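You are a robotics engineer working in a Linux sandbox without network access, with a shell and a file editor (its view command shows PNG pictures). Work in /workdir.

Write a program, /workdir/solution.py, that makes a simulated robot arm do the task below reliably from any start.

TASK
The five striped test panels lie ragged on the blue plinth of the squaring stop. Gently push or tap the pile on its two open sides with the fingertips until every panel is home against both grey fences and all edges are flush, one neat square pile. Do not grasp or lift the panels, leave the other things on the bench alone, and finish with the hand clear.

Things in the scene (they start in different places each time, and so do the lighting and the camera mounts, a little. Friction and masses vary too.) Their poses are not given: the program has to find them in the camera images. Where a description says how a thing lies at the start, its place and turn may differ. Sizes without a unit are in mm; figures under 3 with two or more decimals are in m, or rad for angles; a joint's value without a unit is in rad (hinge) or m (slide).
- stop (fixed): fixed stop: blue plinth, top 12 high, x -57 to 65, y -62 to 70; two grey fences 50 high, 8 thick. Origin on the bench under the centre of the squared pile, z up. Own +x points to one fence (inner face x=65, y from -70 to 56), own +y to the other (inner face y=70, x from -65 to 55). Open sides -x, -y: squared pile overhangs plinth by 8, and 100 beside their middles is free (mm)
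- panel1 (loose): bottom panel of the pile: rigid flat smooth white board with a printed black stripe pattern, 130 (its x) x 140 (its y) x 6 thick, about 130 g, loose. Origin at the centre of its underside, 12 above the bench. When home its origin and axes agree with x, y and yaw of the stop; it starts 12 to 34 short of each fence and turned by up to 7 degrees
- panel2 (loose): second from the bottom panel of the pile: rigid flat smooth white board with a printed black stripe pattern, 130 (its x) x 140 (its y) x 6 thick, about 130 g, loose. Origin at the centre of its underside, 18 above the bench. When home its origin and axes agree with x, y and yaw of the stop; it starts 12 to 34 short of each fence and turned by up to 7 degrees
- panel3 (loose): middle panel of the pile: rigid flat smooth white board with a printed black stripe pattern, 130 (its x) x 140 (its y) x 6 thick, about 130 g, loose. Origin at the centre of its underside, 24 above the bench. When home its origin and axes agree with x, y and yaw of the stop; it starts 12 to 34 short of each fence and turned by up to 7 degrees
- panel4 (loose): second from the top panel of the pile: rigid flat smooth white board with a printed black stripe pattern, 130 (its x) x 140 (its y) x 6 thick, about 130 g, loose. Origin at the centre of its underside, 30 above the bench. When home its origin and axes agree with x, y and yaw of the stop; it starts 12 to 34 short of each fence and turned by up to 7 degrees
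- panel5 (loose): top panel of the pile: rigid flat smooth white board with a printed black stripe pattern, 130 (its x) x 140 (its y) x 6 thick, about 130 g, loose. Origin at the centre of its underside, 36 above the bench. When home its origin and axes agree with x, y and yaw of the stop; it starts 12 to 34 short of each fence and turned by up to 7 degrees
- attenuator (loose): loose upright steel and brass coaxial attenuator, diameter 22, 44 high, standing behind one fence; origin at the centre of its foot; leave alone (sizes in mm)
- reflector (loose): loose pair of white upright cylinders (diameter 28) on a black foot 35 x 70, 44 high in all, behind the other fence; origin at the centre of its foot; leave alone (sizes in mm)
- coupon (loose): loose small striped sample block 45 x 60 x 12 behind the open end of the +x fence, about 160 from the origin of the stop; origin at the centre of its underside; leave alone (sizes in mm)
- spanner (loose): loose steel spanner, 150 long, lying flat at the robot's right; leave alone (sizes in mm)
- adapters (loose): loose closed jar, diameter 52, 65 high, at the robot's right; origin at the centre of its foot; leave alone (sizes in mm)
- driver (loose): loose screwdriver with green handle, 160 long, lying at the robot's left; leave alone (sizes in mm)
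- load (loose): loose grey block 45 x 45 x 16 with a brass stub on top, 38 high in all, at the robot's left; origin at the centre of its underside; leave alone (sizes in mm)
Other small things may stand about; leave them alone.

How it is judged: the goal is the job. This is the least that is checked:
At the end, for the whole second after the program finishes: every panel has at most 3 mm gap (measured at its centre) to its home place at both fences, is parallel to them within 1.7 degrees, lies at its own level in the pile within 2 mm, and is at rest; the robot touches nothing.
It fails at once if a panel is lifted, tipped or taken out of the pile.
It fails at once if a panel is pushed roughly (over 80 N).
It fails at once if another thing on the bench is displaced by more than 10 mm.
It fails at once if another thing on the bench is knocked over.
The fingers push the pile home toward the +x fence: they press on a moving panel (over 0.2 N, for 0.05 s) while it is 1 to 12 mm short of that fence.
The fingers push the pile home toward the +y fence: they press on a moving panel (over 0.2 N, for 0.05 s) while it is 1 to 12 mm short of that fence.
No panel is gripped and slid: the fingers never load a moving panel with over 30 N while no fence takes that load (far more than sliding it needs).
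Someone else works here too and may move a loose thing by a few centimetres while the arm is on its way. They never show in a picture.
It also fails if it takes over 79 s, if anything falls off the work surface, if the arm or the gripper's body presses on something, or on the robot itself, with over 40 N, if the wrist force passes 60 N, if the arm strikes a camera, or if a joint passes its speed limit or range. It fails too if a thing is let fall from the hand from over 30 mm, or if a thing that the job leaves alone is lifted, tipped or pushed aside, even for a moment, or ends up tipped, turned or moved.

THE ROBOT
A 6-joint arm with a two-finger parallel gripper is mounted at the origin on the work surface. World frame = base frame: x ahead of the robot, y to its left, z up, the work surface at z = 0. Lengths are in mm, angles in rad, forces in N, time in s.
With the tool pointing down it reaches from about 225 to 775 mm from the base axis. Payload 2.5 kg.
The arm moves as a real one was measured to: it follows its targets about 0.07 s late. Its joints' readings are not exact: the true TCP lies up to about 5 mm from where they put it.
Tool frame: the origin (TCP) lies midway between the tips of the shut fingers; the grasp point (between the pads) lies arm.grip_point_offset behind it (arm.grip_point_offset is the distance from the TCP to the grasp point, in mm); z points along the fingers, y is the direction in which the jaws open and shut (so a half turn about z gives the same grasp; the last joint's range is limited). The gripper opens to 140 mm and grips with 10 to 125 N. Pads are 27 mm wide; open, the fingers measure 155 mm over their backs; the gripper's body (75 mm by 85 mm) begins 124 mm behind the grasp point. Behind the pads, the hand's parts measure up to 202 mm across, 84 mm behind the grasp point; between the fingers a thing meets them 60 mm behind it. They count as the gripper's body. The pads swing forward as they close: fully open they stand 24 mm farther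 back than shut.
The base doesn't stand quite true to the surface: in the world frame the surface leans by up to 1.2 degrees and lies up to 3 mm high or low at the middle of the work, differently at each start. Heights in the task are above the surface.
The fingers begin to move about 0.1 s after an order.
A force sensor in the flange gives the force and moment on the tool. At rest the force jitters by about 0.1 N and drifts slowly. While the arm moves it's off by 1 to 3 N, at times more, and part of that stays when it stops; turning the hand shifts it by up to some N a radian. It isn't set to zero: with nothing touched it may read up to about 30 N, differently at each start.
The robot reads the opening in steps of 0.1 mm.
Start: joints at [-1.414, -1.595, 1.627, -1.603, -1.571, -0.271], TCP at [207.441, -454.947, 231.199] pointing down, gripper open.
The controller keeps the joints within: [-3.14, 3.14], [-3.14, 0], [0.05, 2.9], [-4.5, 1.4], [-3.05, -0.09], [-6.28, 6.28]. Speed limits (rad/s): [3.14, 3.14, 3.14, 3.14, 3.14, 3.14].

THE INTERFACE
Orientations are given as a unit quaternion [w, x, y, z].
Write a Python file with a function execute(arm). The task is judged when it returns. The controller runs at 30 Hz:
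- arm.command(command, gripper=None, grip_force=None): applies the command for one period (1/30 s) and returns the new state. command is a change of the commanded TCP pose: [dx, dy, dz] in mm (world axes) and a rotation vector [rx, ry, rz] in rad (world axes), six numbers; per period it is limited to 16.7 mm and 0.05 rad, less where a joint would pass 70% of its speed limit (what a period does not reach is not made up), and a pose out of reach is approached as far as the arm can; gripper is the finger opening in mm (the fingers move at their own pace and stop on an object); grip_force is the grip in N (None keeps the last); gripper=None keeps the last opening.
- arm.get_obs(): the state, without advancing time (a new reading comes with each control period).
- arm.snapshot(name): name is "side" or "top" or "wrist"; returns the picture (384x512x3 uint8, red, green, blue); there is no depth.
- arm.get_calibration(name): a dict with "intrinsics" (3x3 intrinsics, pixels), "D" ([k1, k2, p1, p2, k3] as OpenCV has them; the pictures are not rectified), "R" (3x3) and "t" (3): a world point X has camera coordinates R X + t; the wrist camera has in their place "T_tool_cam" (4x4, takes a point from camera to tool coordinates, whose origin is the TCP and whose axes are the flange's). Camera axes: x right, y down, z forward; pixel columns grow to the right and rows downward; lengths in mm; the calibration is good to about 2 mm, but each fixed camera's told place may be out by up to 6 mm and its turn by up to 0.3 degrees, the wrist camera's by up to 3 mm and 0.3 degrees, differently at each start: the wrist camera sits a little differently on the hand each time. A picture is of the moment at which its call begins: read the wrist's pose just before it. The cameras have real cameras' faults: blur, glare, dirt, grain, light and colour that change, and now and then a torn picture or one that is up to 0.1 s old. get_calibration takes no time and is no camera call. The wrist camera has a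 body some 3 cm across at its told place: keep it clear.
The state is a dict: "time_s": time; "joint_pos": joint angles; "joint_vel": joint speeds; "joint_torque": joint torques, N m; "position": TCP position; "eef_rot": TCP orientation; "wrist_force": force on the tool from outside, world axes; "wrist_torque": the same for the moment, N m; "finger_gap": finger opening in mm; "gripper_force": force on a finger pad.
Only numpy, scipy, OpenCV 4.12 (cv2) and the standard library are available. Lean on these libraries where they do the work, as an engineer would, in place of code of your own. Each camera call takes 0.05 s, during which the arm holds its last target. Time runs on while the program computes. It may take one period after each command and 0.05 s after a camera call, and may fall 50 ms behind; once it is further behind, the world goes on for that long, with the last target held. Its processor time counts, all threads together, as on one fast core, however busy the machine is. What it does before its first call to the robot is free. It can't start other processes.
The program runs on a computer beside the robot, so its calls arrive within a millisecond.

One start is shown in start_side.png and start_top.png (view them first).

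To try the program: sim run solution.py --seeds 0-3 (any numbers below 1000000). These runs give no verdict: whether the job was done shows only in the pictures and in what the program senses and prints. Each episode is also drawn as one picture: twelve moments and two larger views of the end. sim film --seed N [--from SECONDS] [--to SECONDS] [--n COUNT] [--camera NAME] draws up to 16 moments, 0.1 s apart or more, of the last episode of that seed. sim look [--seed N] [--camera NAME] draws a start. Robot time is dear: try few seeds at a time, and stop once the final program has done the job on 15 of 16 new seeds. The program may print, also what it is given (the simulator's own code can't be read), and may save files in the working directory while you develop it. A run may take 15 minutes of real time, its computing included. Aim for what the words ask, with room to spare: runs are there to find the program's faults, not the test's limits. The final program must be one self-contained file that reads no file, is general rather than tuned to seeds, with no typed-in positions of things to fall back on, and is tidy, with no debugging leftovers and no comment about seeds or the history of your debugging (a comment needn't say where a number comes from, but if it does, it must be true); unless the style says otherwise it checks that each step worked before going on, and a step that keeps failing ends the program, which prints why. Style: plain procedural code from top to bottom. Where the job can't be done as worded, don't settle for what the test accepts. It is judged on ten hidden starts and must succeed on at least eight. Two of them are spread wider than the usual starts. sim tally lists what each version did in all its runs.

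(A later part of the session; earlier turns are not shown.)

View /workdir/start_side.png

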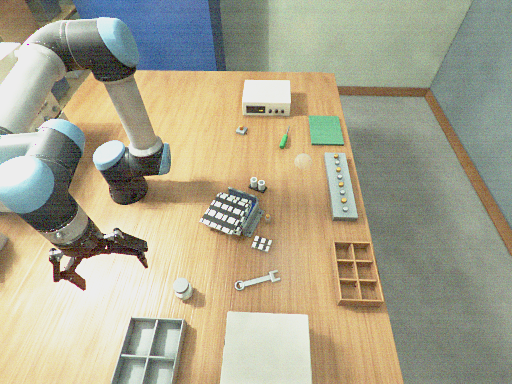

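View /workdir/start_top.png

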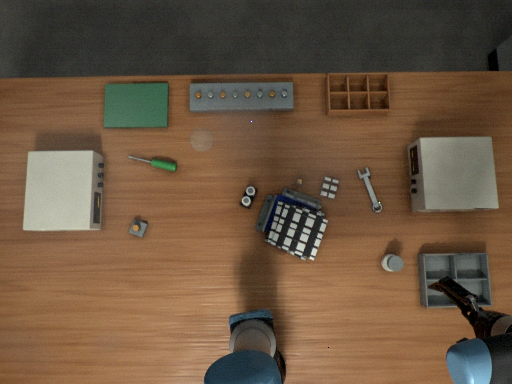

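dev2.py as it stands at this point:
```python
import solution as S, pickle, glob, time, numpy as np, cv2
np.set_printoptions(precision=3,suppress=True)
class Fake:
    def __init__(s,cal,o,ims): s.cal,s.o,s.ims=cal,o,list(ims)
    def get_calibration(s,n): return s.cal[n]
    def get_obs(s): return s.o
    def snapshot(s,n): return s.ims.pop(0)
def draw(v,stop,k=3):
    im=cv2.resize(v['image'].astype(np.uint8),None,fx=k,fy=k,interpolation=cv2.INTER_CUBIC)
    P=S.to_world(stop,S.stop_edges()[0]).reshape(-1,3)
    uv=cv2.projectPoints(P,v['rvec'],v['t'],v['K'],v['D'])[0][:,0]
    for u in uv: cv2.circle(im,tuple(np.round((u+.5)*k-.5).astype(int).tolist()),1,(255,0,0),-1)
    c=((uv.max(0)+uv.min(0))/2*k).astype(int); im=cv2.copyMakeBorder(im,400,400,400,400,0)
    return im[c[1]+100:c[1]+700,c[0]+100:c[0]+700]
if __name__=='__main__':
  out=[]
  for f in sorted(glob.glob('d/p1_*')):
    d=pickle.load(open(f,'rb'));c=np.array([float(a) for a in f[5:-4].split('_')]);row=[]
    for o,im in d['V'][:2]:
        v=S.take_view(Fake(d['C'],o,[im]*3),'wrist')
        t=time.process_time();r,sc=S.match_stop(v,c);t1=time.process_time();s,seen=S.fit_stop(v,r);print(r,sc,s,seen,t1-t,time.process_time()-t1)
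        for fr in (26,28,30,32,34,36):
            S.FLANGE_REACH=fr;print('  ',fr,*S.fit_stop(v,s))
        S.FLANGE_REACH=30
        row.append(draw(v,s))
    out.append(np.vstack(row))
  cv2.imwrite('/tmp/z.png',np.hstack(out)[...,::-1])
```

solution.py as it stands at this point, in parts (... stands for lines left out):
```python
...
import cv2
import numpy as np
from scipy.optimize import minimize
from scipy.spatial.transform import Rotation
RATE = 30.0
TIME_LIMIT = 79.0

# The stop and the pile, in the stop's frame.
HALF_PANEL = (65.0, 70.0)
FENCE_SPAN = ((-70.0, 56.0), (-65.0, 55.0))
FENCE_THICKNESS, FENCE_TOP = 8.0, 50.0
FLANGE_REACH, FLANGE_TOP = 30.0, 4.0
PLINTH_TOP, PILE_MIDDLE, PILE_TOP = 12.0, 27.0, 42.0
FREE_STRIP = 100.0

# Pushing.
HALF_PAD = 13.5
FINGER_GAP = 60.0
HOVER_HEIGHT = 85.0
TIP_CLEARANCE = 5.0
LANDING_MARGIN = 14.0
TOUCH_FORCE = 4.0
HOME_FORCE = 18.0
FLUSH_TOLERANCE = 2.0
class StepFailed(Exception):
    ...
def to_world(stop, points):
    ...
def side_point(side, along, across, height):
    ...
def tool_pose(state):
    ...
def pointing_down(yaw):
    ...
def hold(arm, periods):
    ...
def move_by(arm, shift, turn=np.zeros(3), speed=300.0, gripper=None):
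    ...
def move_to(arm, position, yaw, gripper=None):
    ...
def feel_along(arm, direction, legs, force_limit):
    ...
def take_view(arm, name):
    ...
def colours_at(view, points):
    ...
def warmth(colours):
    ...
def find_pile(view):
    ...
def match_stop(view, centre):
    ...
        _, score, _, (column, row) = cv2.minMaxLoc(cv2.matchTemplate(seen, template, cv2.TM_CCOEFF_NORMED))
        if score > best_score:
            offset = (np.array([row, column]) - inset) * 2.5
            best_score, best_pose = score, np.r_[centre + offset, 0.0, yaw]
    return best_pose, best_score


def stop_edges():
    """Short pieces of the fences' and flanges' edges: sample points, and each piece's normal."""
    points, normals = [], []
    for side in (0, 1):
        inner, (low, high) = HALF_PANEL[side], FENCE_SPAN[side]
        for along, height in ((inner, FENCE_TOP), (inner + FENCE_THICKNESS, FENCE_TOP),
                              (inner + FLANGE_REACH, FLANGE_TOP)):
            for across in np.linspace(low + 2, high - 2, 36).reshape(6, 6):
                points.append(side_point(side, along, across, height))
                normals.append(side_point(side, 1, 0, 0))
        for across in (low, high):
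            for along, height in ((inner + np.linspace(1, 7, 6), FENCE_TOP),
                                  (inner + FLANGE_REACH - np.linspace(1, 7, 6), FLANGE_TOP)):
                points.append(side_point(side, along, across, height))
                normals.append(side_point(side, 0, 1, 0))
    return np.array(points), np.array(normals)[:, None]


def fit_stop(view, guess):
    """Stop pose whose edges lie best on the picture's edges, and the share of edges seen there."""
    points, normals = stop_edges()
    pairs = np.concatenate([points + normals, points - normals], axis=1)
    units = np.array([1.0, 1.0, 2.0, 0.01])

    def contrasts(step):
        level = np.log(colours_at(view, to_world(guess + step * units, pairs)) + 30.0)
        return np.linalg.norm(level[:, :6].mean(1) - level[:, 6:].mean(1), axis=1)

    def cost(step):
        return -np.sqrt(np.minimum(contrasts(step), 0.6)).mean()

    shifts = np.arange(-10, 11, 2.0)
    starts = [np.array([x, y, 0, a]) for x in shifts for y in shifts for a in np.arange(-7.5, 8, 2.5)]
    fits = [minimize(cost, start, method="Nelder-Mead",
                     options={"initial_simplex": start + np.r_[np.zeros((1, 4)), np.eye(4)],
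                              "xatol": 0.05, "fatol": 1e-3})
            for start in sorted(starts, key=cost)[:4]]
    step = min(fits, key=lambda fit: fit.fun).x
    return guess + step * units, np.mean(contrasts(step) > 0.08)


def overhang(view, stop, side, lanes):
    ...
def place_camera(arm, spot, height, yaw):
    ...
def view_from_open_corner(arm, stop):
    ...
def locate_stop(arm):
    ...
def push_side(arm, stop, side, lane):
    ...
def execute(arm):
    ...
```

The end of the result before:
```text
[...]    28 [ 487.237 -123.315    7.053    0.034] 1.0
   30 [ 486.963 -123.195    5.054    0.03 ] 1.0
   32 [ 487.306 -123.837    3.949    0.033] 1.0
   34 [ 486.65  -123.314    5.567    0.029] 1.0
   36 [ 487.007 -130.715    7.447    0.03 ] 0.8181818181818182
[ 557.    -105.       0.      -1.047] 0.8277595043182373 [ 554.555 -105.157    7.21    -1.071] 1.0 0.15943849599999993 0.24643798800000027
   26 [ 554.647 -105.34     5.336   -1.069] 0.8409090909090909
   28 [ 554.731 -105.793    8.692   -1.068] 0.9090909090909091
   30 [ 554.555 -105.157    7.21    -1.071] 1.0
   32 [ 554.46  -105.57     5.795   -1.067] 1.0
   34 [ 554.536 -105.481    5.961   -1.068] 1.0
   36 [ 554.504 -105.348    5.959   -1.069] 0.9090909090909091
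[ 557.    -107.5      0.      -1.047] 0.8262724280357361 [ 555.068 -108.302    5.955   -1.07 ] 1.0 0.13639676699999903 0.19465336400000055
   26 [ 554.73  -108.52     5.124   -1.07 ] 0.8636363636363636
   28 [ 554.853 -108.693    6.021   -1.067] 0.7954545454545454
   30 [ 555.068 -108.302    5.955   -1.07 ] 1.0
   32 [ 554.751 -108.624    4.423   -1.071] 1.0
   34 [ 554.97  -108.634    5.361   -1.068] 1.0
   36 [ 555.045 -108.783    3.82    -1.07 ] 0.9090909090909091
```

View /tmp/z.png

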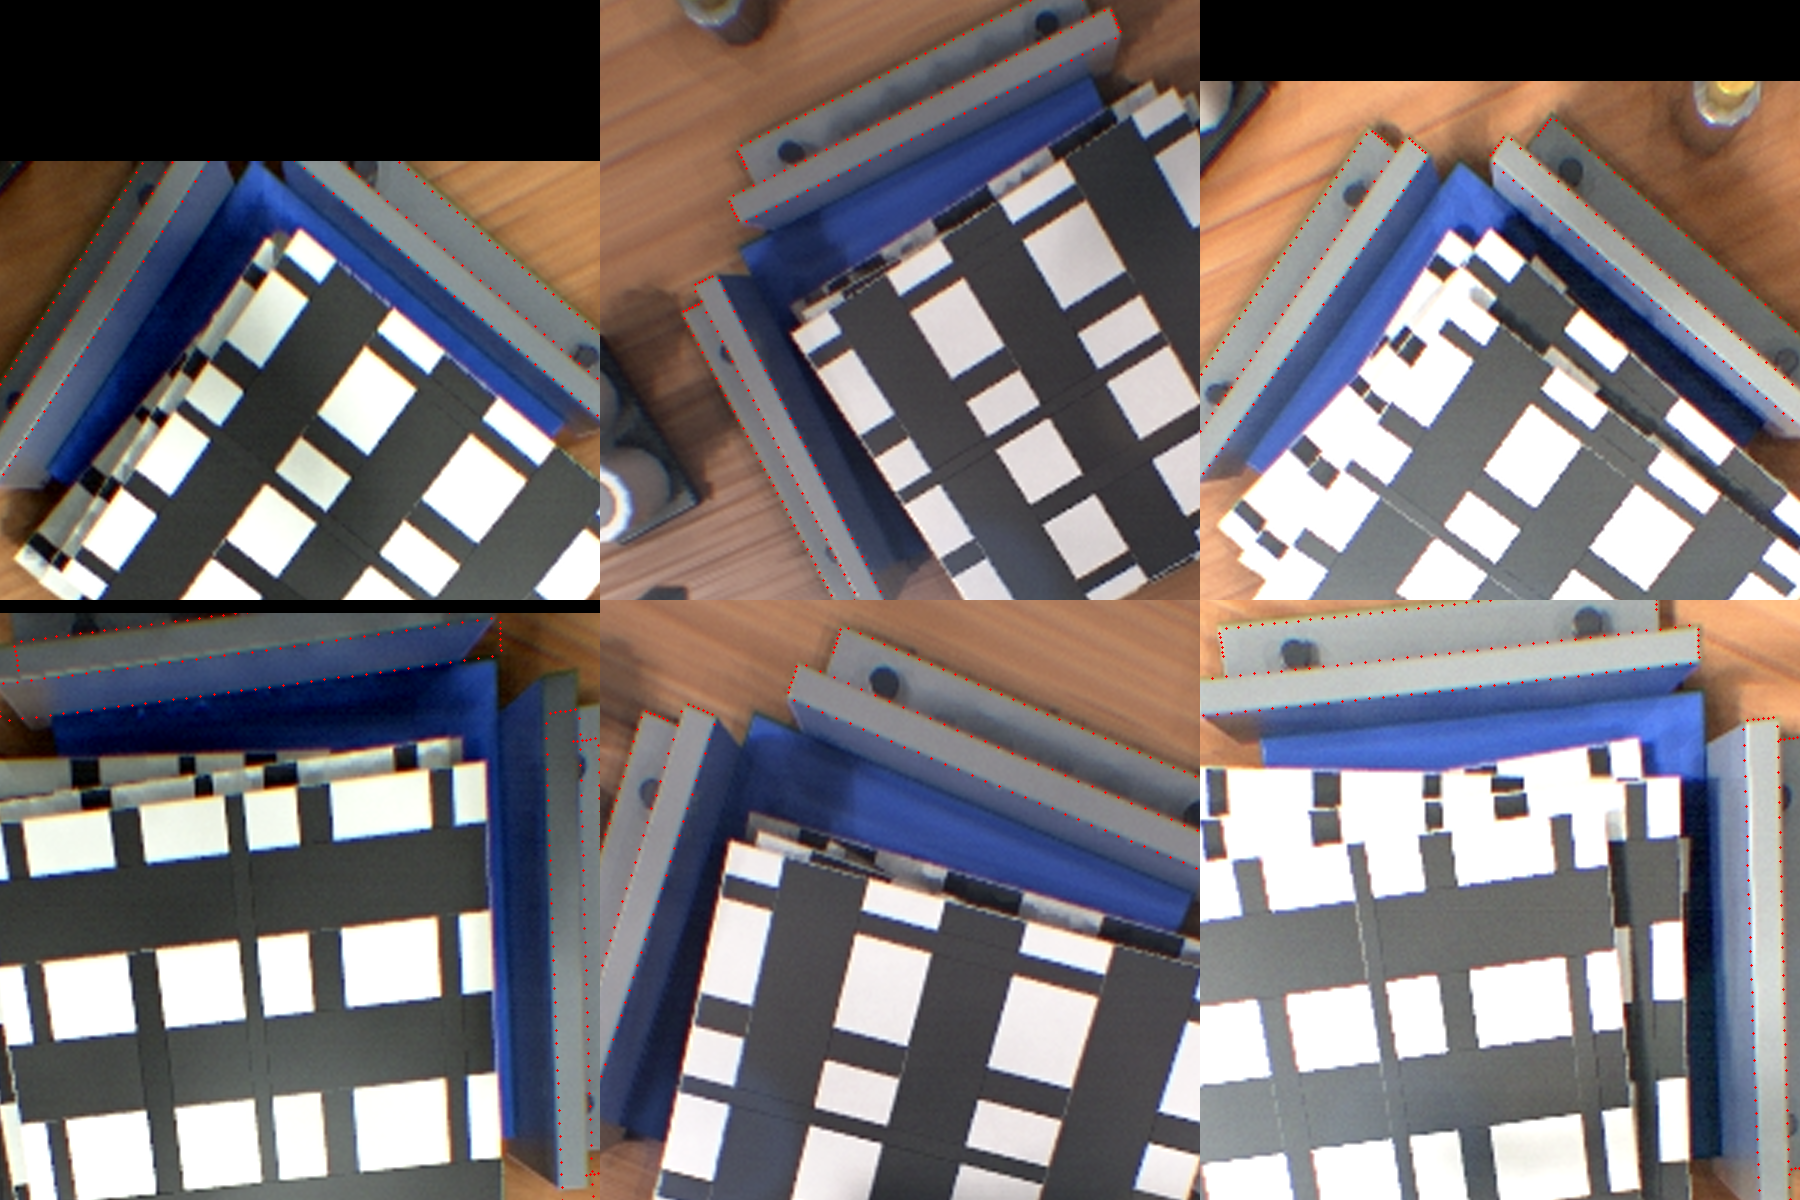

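```bash
cd /workdir; python3 - <<'E'
s=open('solution.py').read()
a=s.index('def stop_edges');b=s.index('    shifts = np.arange')
s=s[:a]+'''def stop_edges():
    """Short pieces of the stop's edges: sample points, outward normals, and whether wood lies beyond."""
    pieces = []
    for side in (0, 1):
        inner, (low, high) = HALF_PANEL[side], FENCE_SPAN[side]
        for along, height, on_wood in ((inner, FENCE_TOP, False), (inner + FENCE_THICKNESS, FENCE_TOP, False),
                                       (inner + FLANGE_REACH, FLANGE_TOP, True)):
            for across in np.linspace(low + 2, high - 2, 36).reshape(6, 6):
                pieces.append((side_point(side, along, across, height), side_point(side, 1, 0, 0), on_wood))
        for across in (low, high):
            normal = side_point(side, 0, np.sign(across), 0)
            for along, height in ((inner + np.linspace(1, 4, 6), FENCE_TOP),
                                  (inner + np.linspace(4, 7, 6), FENCE_TOP),
                                  (inner + FLANGE_REACH - np.linspace(1, 7, 6), FLANGE_TOP)):
                pieces.append((side_point(side, along, across, height), normal, True))
    return map(np.array, zip(*pieces))


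def fit_stop(view, guess):
    """Stop pose whose edges lie best on the picture's edges, and the share of edges seen there."""
    points, normals, on_wood = stop_edges()
    pairs = np.concatenate([points + normals[:, None], points - normals[:, None]], axis=1)
    units = np.array([1.0, 1.0, 2.0, 0.01])

    def contrasts(step):
        level = np.log(colours_at(view, to_world(guess + step * units, pairs)) + 30.0)
        jump = level[:, :6].mean(1) - level[:, 6:].mean(1)
        return np.where(on_wood, np.maximum(jump[:, 0] - jump[:, 2], 0), np.linalg.norm(jump, axis=1))

    def cost(step):
        contrast = contrasts(step)
        return -np.mean(contrast / (contrast + 0.25))

'''+s[b:]
s=s.replace('FLANGE_TOP = 30.0, 4.0','FLANGE_TOP = 31.0, 4.0')
open('solution.py','w').write(s)
E
sed -i 's/S.stop_edges()\[0\]/list(S.stop_edges())[0]/; /for fr in/,/S.FLANGE_REACH=30/d' dev2.py; python3 dev2.py; cat solution.py wrap.py > dev.py; sim run dev.py --seeds 0
```

```text
[ 468.5   -115.5      0.      -1.047] 0.8059129118919373 [ 469.773 -111.917   -1.4     -1.051] 0.875 0.17827375099999987 0.24450492000000001
[ 471.    -118.       0.      -1.047] 0.7535994052886963 [ 470.974 -115.205    0.236   -1.053] 0.7916666666666666 0.18219094599999996 0.238021571
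[ 484.  -123.5    0.     0. ] 0.8268674612045288 [ 485.924 -121.972    2.524    0.032] 1.0 0.1624557080000002 0.2036688390000001
[ 486.5   -123.5      0.       0.052] 0.8288269639015198 [ 486.743 -123.378    2.816    0.032] 1.0 0.15635788100000036 0.23443103499999962
[ 557.    -105.       0.      -1.047] 0.8277595043182373 [ 554.71  -105.211    5.051   -1.071] 1.0 0.16872412499999978 0.27245648700000036
[ 557.    -107.5      0.      -1.047] 0.8262724280357361 [ 555.042 -108.563    4.695   -1.071] 1.0 0.16402660000000013 0.24600003599999987
seed 0: ran (49.2 s, 0.35 s of it while the program computed)
  peaks (forces smoothed over 0.04 s; joint_speed as a share of its limit): {'wrist_N': 23.44, 'joint_speed': 0.49}
  printed:
    [ 556.    -105.       0.      -1.047] 0.8330228328704834 [ 554.506 -105.656    5.22    -1.072] 1.0 [ 559.086 -102.298    6.052   -1.071] 1.0
    0 [33.5 33.5 34.  35.  35.  35.  36. ] True -4.152350648507601
    True 3.896383148625631 4.111585334602257 14.4167
    1 [43.  42.5 42.5 42.5 42.5 42.5 42.5] True -6.18707403663073
    True -2.905461631666981 4.43326651820845 25.0333
    0 [1.5 2.  2.  2.  2.  2.5 2. ] True -4.2282038727594475
    True 3.983700966879667 4.334509002307321 34.4833
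    1 [9.  8.5 9.  9.  8.5 9.  8.5] True -5.866864795301914
    True -2.831882308980525 4.372546817977524 43.4667
    [array([2.5, 3.5, 4. , 4.5, 4. , 4. , 3. ]), array([0.5, 0.5, 0.5, 0.5, 0.5, 0.5, 0. ])]
    log 666168
seed 0 drawn, picture: /workdir/pics/film_5_0.png
1 run
```

View /workdir/pics/film_5_0.png

```bash
cd /workdir; cat > show.py <<'E'
import pickle,sys,numpy as np,cv2
L=pickle.load(open(f'd/run_{int(sys.argv[1]):06d}.pkl','rb'))
P=[p[2] for p in L['pics'] if p[0]=='wrist'][1::3]
while len(P)%4:P.append(P[0]*0)
top=np.vstack([np.hstack(P[i:i+4]) for i in range(0,len(P),4)])
from scipy.spatial.transform import Rotation as R
W=top.shape[1];pl=np.full((500,W,3),255,np.uint8)
t=np.array([o['time_s'] for c,o in L['states']]);F=np.array([o['wrist_force'] for c,o in L['states']]);F-=np.median(F,0)
Ft=np.array([R.from_quat(np.roll(o['eef_rot'],-1)).inv().apply(f) for (c,o),f in zip(L['states'],F)])
for y in range(-30,31,5):cv2.line(pl,(0,250-8*y),(W,250-8*y),(220,220,220))
for k,col in enumerate([(255,0,0),(0,160,0),(0,0,255)]):
    cv2.polylines(pl,[np.c_[t/t[-1]*W,250+8*Ft[:,k]].astype(np.int32)],False,col)
cv2.imwrite('/tmp/z.png',np.vstack([top,pl])[...,::-1])
E
python3 show.py 666168
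```

View /tmp/z.png

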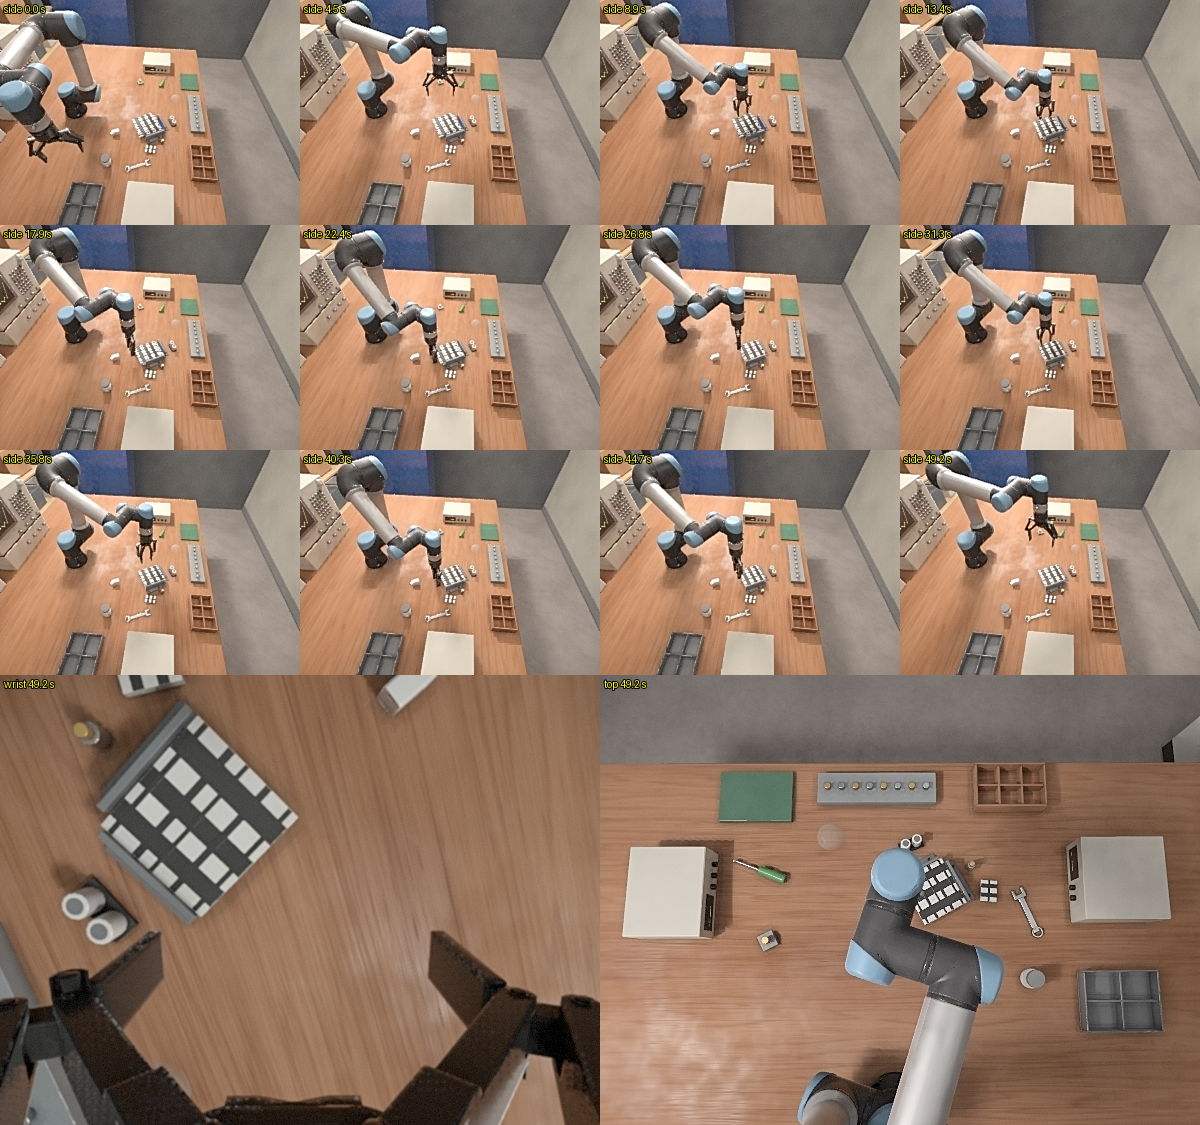

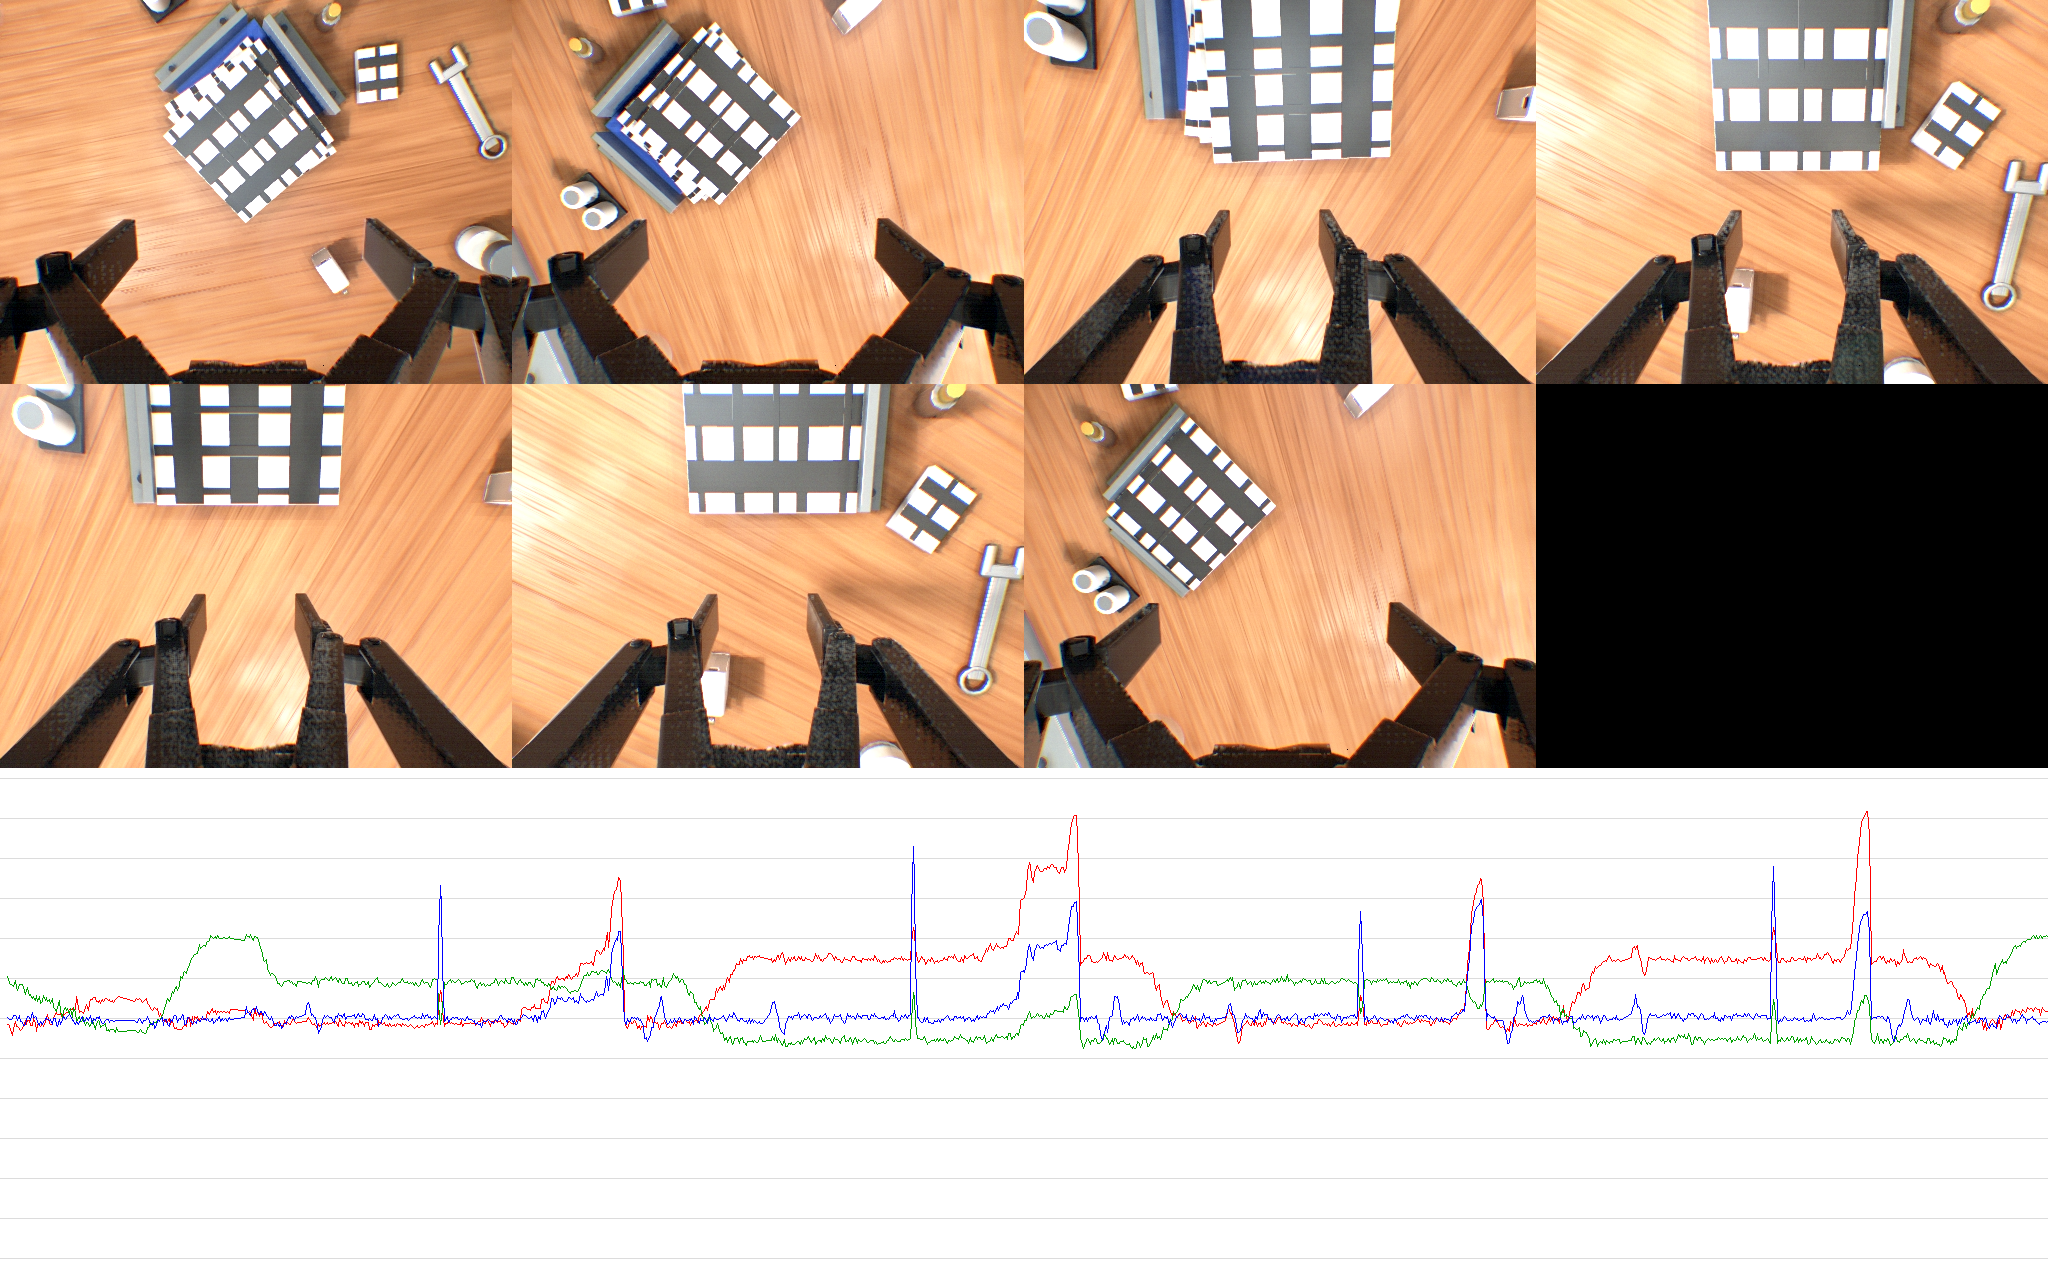

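```bash
cd /workdir; cat > dev3.py <<'E'
from dev2 import *
import sys
def views(L):
    P=[p for p in L['pics'] if p[0]=='wrist']
    return [S.take_view(Fake(L['cal'],P[i][1],[p[2] for p in P[i:i+3]]),'wrist') for i in range(0,len(P),3)]
def orth(v,s,z,k=4):
    g=np.arange(100,-100,-1/k)
    im=S.colours_at(v,S.to_world(s,S.side_point(0,g[:,None],g,z))).astype(np.uint8)
    for x,y in((65,70),(-65,-70)):
        im[int((100-x)*k),::4]=(255,0,0);im[::4,int((100-y)*k)]=(255,0,0)
    return im
if __name__=='__main__':
    L=pickle.load(open('d/run_666168.pkl','rb'));V=views(L)
    s=np.array([559.086,-102.298,6.052,-1.071])
    print(S.fit_stop(V[-1],s))
    cv2.imwrite('/tmp/z.png',np.hstack([orth(V[1],s,50),orth(V[-1],s,42)])[...,::-1])
    for c,o in L['states']:
        if 21.7<o['time_s']<22.1 or 23.2<o['time_s']<26: print('%.2f'%o['time_s'],c[:3]*30,o['position'],o['wrist_force'],o['finger_gap'])
E
python3 dev3.py
```

View /tmp/z.png

```text
(array([ 559.044, -102.197,    6.053,   -1.071]), np.float64(0.9791666666666666))
21.73 [0. 0. 0.] [ 433.384 -165.241    4.244] [ -2.909   6.476 -23.415] 60.024
21.77 [0. 0. 0.] [ 433.376 -165.235    4.237] [ -2.589   6.728 -23.045] 60.024
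21.80 [0. 0. 0.] [ 433.369 -165.23     4.226] [ -2.727   6.333 -23.143] 60.024
21.83 [0. 0. 0.] [ 433.373 -165.233    4.226] [ -2.993   6.621 -23.109] 60.024
21.87 [0. 0. 0.] [ 433.373 -165.233    4.226] [ -2.636   6.413 -22.847] 60.024
21.90 [0. 0. 0.] [ 433.373 -165.233    4.226] [ -2.986   6.61  -23.202] 60.024
21.93 [4.389 2.396 0.   ] [ 433.38  -165.211    4.219] [ -2.938   6.386 -22.878] 60.024
21.97 [8.777 4.792 0.   ] [ 433.465 -165.135    4.219] [ -2.993   6.343 -22.984] 60.024
22.00 [13.166  7.187  0.   ] [ 433.639 -165.058    4.214] [ -3.404   6.44  -22.75 ] 60.024
22.03 [17.555  9.583  0.   ] [ 433.969 -164.895    4.224] [ -3.117   6.461 -22.641] 60.024
22.07 [21.943 11.979  0.   ] [ 434.434 -164.64     4.216] [ -2.752   6.145 -22.4  ] 60.024
23.23 [21.943 11.979  0.   ] [ 459.825 -150.861    4.251] [ -4.632   5.88  -21.174] 60.024
23.27 [21.943 11.979  0.   ] [ 460.554 -150.459    4.255] [ -4.637   5.84  -21.711] 60.024
23.30 [21.943 11.979  0.   ] [ 461.285 -150.062    4.258] [ -4.451   6.047 -21.138] 60.024
23.33 [21.943 11.979  0.   ] [ 462.013 -149.667    4.26 ] [ -4.523   6.055 -21.246] 60.024
23.37 [21.943 11.979  0.   ] [ 462.744 -149.267    4.262] [ -4.404   6.036 -20.914] 60.024
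23.40 [21.943 11.979  0.   ] [ 463.477 -148.861    4.262] [ -4.515   5.846 -21.161] 60.024
23.43 [21.943 11.979  0.   ] [ 464.211 -148.466    4.268] [ -4.613   6.005 -21.062] 60.024
23.47 [21.943 11.979  0.   ] [ 464.938 -148.069    4.265] [ -4.771   5.571 -21.275] 60.024
23.50 [21.943 11.979  0.   ] [ 465.641 -147.675    4.257] [ -5.745   5.797 -21.643] 60.024
23.53 [21.943 11.979  0.   ] [ 466.305 -147.29     4.234] [ -5.697   5.9   -20.735] 60.024
23.57 [21.943 11.979  0.   ] [ 467.036 -146.905    4.245] [ -5.113   5.325 -20.806] 60.024
23.60 [21.943 11.979  0.   ] [ 467.767 -146.505    4.25 ] [ -5.367   5.585 -20.518] 60.024
23.63 [21.943 11.979  0.   ] [ 468.497 -146.103    4.253] [ -5.741   5.277 -20.379] 60.024
23.67 [21.943 11.979  0.   ] [ 469.224 -145.709    4.254] [ -6.499   5.503 -20.4  ] 60.024
23.70 [21.943 11.979  0.   ] [ 469.958 -145.312    4.261] [ -6.287   5.544 -19.425] 60.024
23.73 [21.943 11.979  0.   ] [ 470.688 -144.912    4.266] [ -6.03    5.385 -20.191] 60.024
23.77 [21.943 11.979  0.   ] [ 471.284 -144.59     4.249] [-10.313   4.414 -17.135] 60.024
23.80 [21.943 11.979  0.   ] [ 471.826 -144.301    4.233] [-10.533   4.507 -16.866] 60.024
23.83 [21.943 11.979  0.   ] [ 472.494 -143.936    4.233] [-10.577   4.411 -16.714] 60.024
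23.87 [21.943 11.979  0.   ] [ 473.213 -143.546    4.245] [-11.031   4.848 -16.945] 60.024
23.90 [21.943 11.979  0.   ] [ 473.914 -143.175    4.247] [-12.014   4.356 -16.018] 60.024
23.93 [21.761 11.879  0.   ] [ 474.522 -142.864    4.242] [-14.135   3.77  -14.477] 60.024
23.97 [16.537  9.028  0.   ] [ 475.106 -142.547    4.245] [-15.334   3.778 -13.486] 60.024
24.00 [13.98   7.632  0.   ] [ 475.723 -142.216    4.258] [-14.892   3.642 -13.967] 60.024
24.03 [4.726 2.58  0.   ] [ 476.293 -141.902    4.267] [-13.484   3.808 -14.758] 60.024
24.07 [5.752 3.14  0.   ] [ 476.709 -141.668    4.271] [-12.945   4.365 -15.445] 60.024
24.10 [6.33  3.455 0.   ] [ 476.953 -141.533    4.264] [-13.873   3.693 -14.304] 60.024
24.13 [5.442 2.971 0.   ] [ 477.103 -141.458    4.264] [-14.614   3.654 -13.68 ] 60.024
24.17 [4.921 2.686 0.   ] [ 477.255 -141.382    4.267] [-14.93    3.753 -13.423] 60.024
24.20 [4.741 2.588 0.   ] [ 477.43  -141.282    4.27 ] [-14.216   3.679 -13.671] 60.024
24.23 [5.202 2.84  0.   ] [ 477.608 -141.179    4.267] [-14.154   3.782 -13.954] 60.024
24.27 [5.283 2.884 0.   ] [ 477.795 -141.085    4.273] [-14.199   3.877 -13.817] 60.024
24.30 [5.288 2.887 0.   ] [ 477.969 -140.989    4.281] [-14.086   3.523 -13.887] 60.024
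24.33 [5.233 2.857 0.   ] [ 478.133 -140.904    4.278] [-14.272   3.356 -13.514] 60.024
24.37 [5.043 2.753 0.   ] [ 478.298 -140.808    4.274] [-14.565   3.972 -13.431] 60.024
24.40 [5.073 2.769 0.   ] [ 478.462 -140.718    4.275] [-14.652   3.503 -13.568] 60.024
24.43 [4.838 2.641 0.   ] [ 478.632 -140.632    4.284] [-14.373   3.457 -13.299] 60.024
24.47 [5.012 2.736 0.   ] [ 478.794 -140.542    4.281] [-14.932   3.645 -13.288] 60.024
24.50 [4.699 2.565 0.   ] [ 478.958 -140.447    4.281] [-14.999   3.524 -13.47 ] 60.024
24.53 [4.608 2.516 0.   ] [ 479.124 -140.367    4.285] [-14.968   3.682 -13.167] 60.024
24.57 [4.688 2.559 0.   ] [ 479.274 -140.281    4.284] [-14.888   4.112 -13.249] 60.024
24.60 [4.904 2.677 0.   ] [ 479.424 -140.196    4.283] [-14.923   4.112 -12.991] 60.024
24.63 [4.88  2.664 0.   ] [ 479.6   -140.102    4.285] [-14.461   4.315 -14.058] 60.024
24.67 [5.272 2.878 0.   ] [ 479.808 -139.99     4.291] [-14.203   4.382 -14.241] 60.024
24.70 [5.474 2.988 0.   ] [ 479.998 -139.883    4.291] [-14.335   4.294 -14.367] 60.024
24.73 [5.351 2.921 0.   ] [ 480.173 -139.786    4.292] [-14.868   3.993 -13.562] 60.024
24.77 [4.873 2.66  0.   ] [ 480.334 -139.7      4.291] [-14.827   3.958 -13.605] 60.024
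24.80 [4.888 2.669 0.   ] [ 480.496 -139.613    4.292] [-14.616   4.833 -13.345] 60.024
24.83 [5.36  2.926 0.   ] [ 480.66  -139.524    4.295] [-14.805   4.363 -13.39 ] 60.024
24.87 [5.055 2.759 0.   ] [ 480.813 -139.44     4.289] [-16.421   3.426 -12.389] 60.024
24.90 [3.598 1.964 0.   ] [ 480.849 -139.433    4.293] [-18.204   3.21  -10.43 ] 60.024
24.93 [2.296 1.253 0.   ] [ 480.865 -139.423    4.292] [-19.697   3.317  -9.621] 60.024
24.97 [1.755 0.958 0.   ] [ 480.88  -139.418    4.298] [-20.5     3.086  -8.69 ] 60.024
25.00 [1.755 0.958 0.   ] [ 480.891 -139.414    4.296] [-21.287   2.781  -8.589] 60.024
25.03 [1.755 0.958 0.   ] [ 480.903 -139.409    4.298] [-21.544   2.871  -8.08 ] 60.024
25.07 [-8.848 -4.83  -0.   ] [ 480.897 -139.423    4.302] [-21.5     2.894  -7.956] 60.024
25.10 [-24.015 -13.11   -0.   ] [ 480.81  -139.518    4.312] [-18.701   2.931 -10.664] 60.024
25.13 [-35.39 -19.32  -0.  ] [ 480.652 -139.58     4.324] [-10.245   5.25  -17.174] 60.024
25.17 [-42.974 -23.459  -0.   ] [ 480.341 -139.68     4.31 ] [ -2.415   6.873 -23.092] 60.024
25.20 [-46.765 -25.529  -0.   ] [ 479.491 -140.089    4.275] [ -2.708   6.557 -22.599] 60.024
25.23 [-46.765 -25.529  -0.   ] [ 478.184 -140.802    4.264] [ -2.392   5.624 -22.683] 60.024
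25.27 [-42.974 -23.459  -0.   ] [ 476.681 -141.598    4.235] [ -2.789   5.773 -23.061] 60.024
25.30 [-35.39 -19.32  -0.  ] [ 475.198 -142.391    4.222] [ -3.163   6.288 -22.662] 60.024
25.33 [-24.015 -13.11   -0.   ] [ 473.856 -143.115    4.213] [ -3.512   6.325 -23.068] 60.024
25.37 [-8.848 -4.83  -0.   ] [ 472.815 -143.695    4.22 ] [ -3.44    6.034 -22.573] 60.024
25.40 [0. 0. 0.] [ 472.196 -144.087    4.255] [ -3.081   5.77  -22.711] 60.024
25.43 [0. 0. 0.] [ 471.887 -144.229    4.243] [ -2.831   6.431 -22.46 ] 60.024
25.47 [0. 0. 0.] [ 471.795 -144.276    4.242] [ -2.623   6.394 -22.7  ] 60.024
25.50 [0. 0. 0.] [ 471.786 -144.286    4.246] [ -2.749   6.765 -22.766] 60.024
25.53 [0. 0. 0.] [ 471.792 -144.278    4.242] [ -2.913   6.603 -22.326] 60.024
25.57 [0. 0. 0.] [ 471.797 -144.274    4.235] [ -2.54    6.176 -23.191] 60.024
25.60 [ 0.     0.    42.945] [ 471.747 -144.228    4.287] [ -2.686   6.052 -23.449] 60.024
25.63 [  0.      0.    119.549] [ 471.606 -144.139    4.945] [ -2.893   6.092 -24.752] 60.024
25.67 [  0.      0.    182.226] [ 471.353 -143.995    7.128] [ -3.249   6.362 -25.478] 60.024
25.70 [  0.      0.    230.974] [ 471.188 -143.896   11.373] [ -3.778   6.03  -25.014] 60.024
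25.73 [  0.      0.    265.794] [ 471.178 -143.889   17.599] [ -3.995   6.835 -24.451] 60.024
25.77 [  0.      0.    286.686] [ 471.277 -143.946   25.435] [ -3.014   6.693 -23.597] 60.024
25.80 [  0.     0.   293.65] [ 471.425 -144.035   34.39 ] [ -3.856   6.144 -24.446] 60.024
25.83 [  0.      0.    286.686] [ 471.599 -144.133   43.984] [ -2.681   5.961 -22.664] 60.024
25.87 [  0.      0.    265.794] [ 471.77  -144.229   53.722] [ -2.691   6.061 -22.517] 60.024
25.90 [  0.      0.    230.974] [ 471.926 -144.323   63.125] [ -2.966   6.665 -22.327] 60.024
25.93 [  0.      0.    182.226] [ 472.077 -144.407   71.726] [ -2.789   5.845 -21.078] 60.024
25.97 [  0.      0.    119.549] [ 472.22  -144.48    79.047] [ -3.575   6.367 -20.025] 60.024
```

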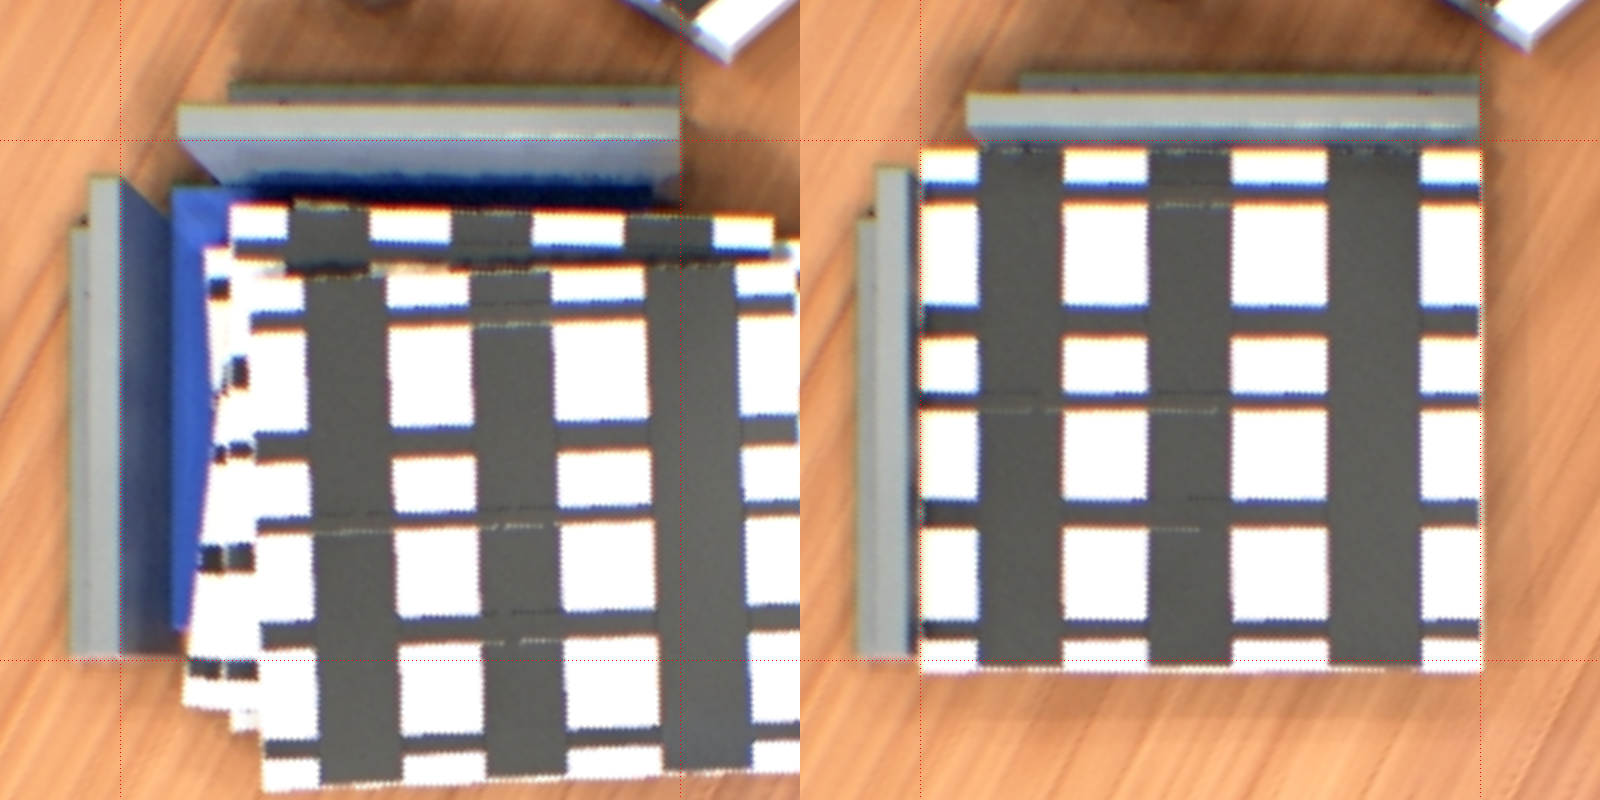

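```bash
cd /workdir; python3 - <<'E'
from dev3 import *
L=pickle.load(open('d/run_666168.pkl','rb'));V=views(L)
z=lambda v,x,y,w=100:cv2.resize(v['image'][y:y+w,x:x+w].astype(np.uint8),(600,600),interpolation=cv2.INTER_CUBIC)
cv2.imwrite('/tmp/z.png',np.vstack([np.hstack([z(V[3],295,85),z(V[4],110,50),z(V[5],295,50)]),np.hstack([z(V[6],110,10),z(V[6],70,80),z(V[6],130,130)])])[...,::-1])
E
```

View /tmp/z.png

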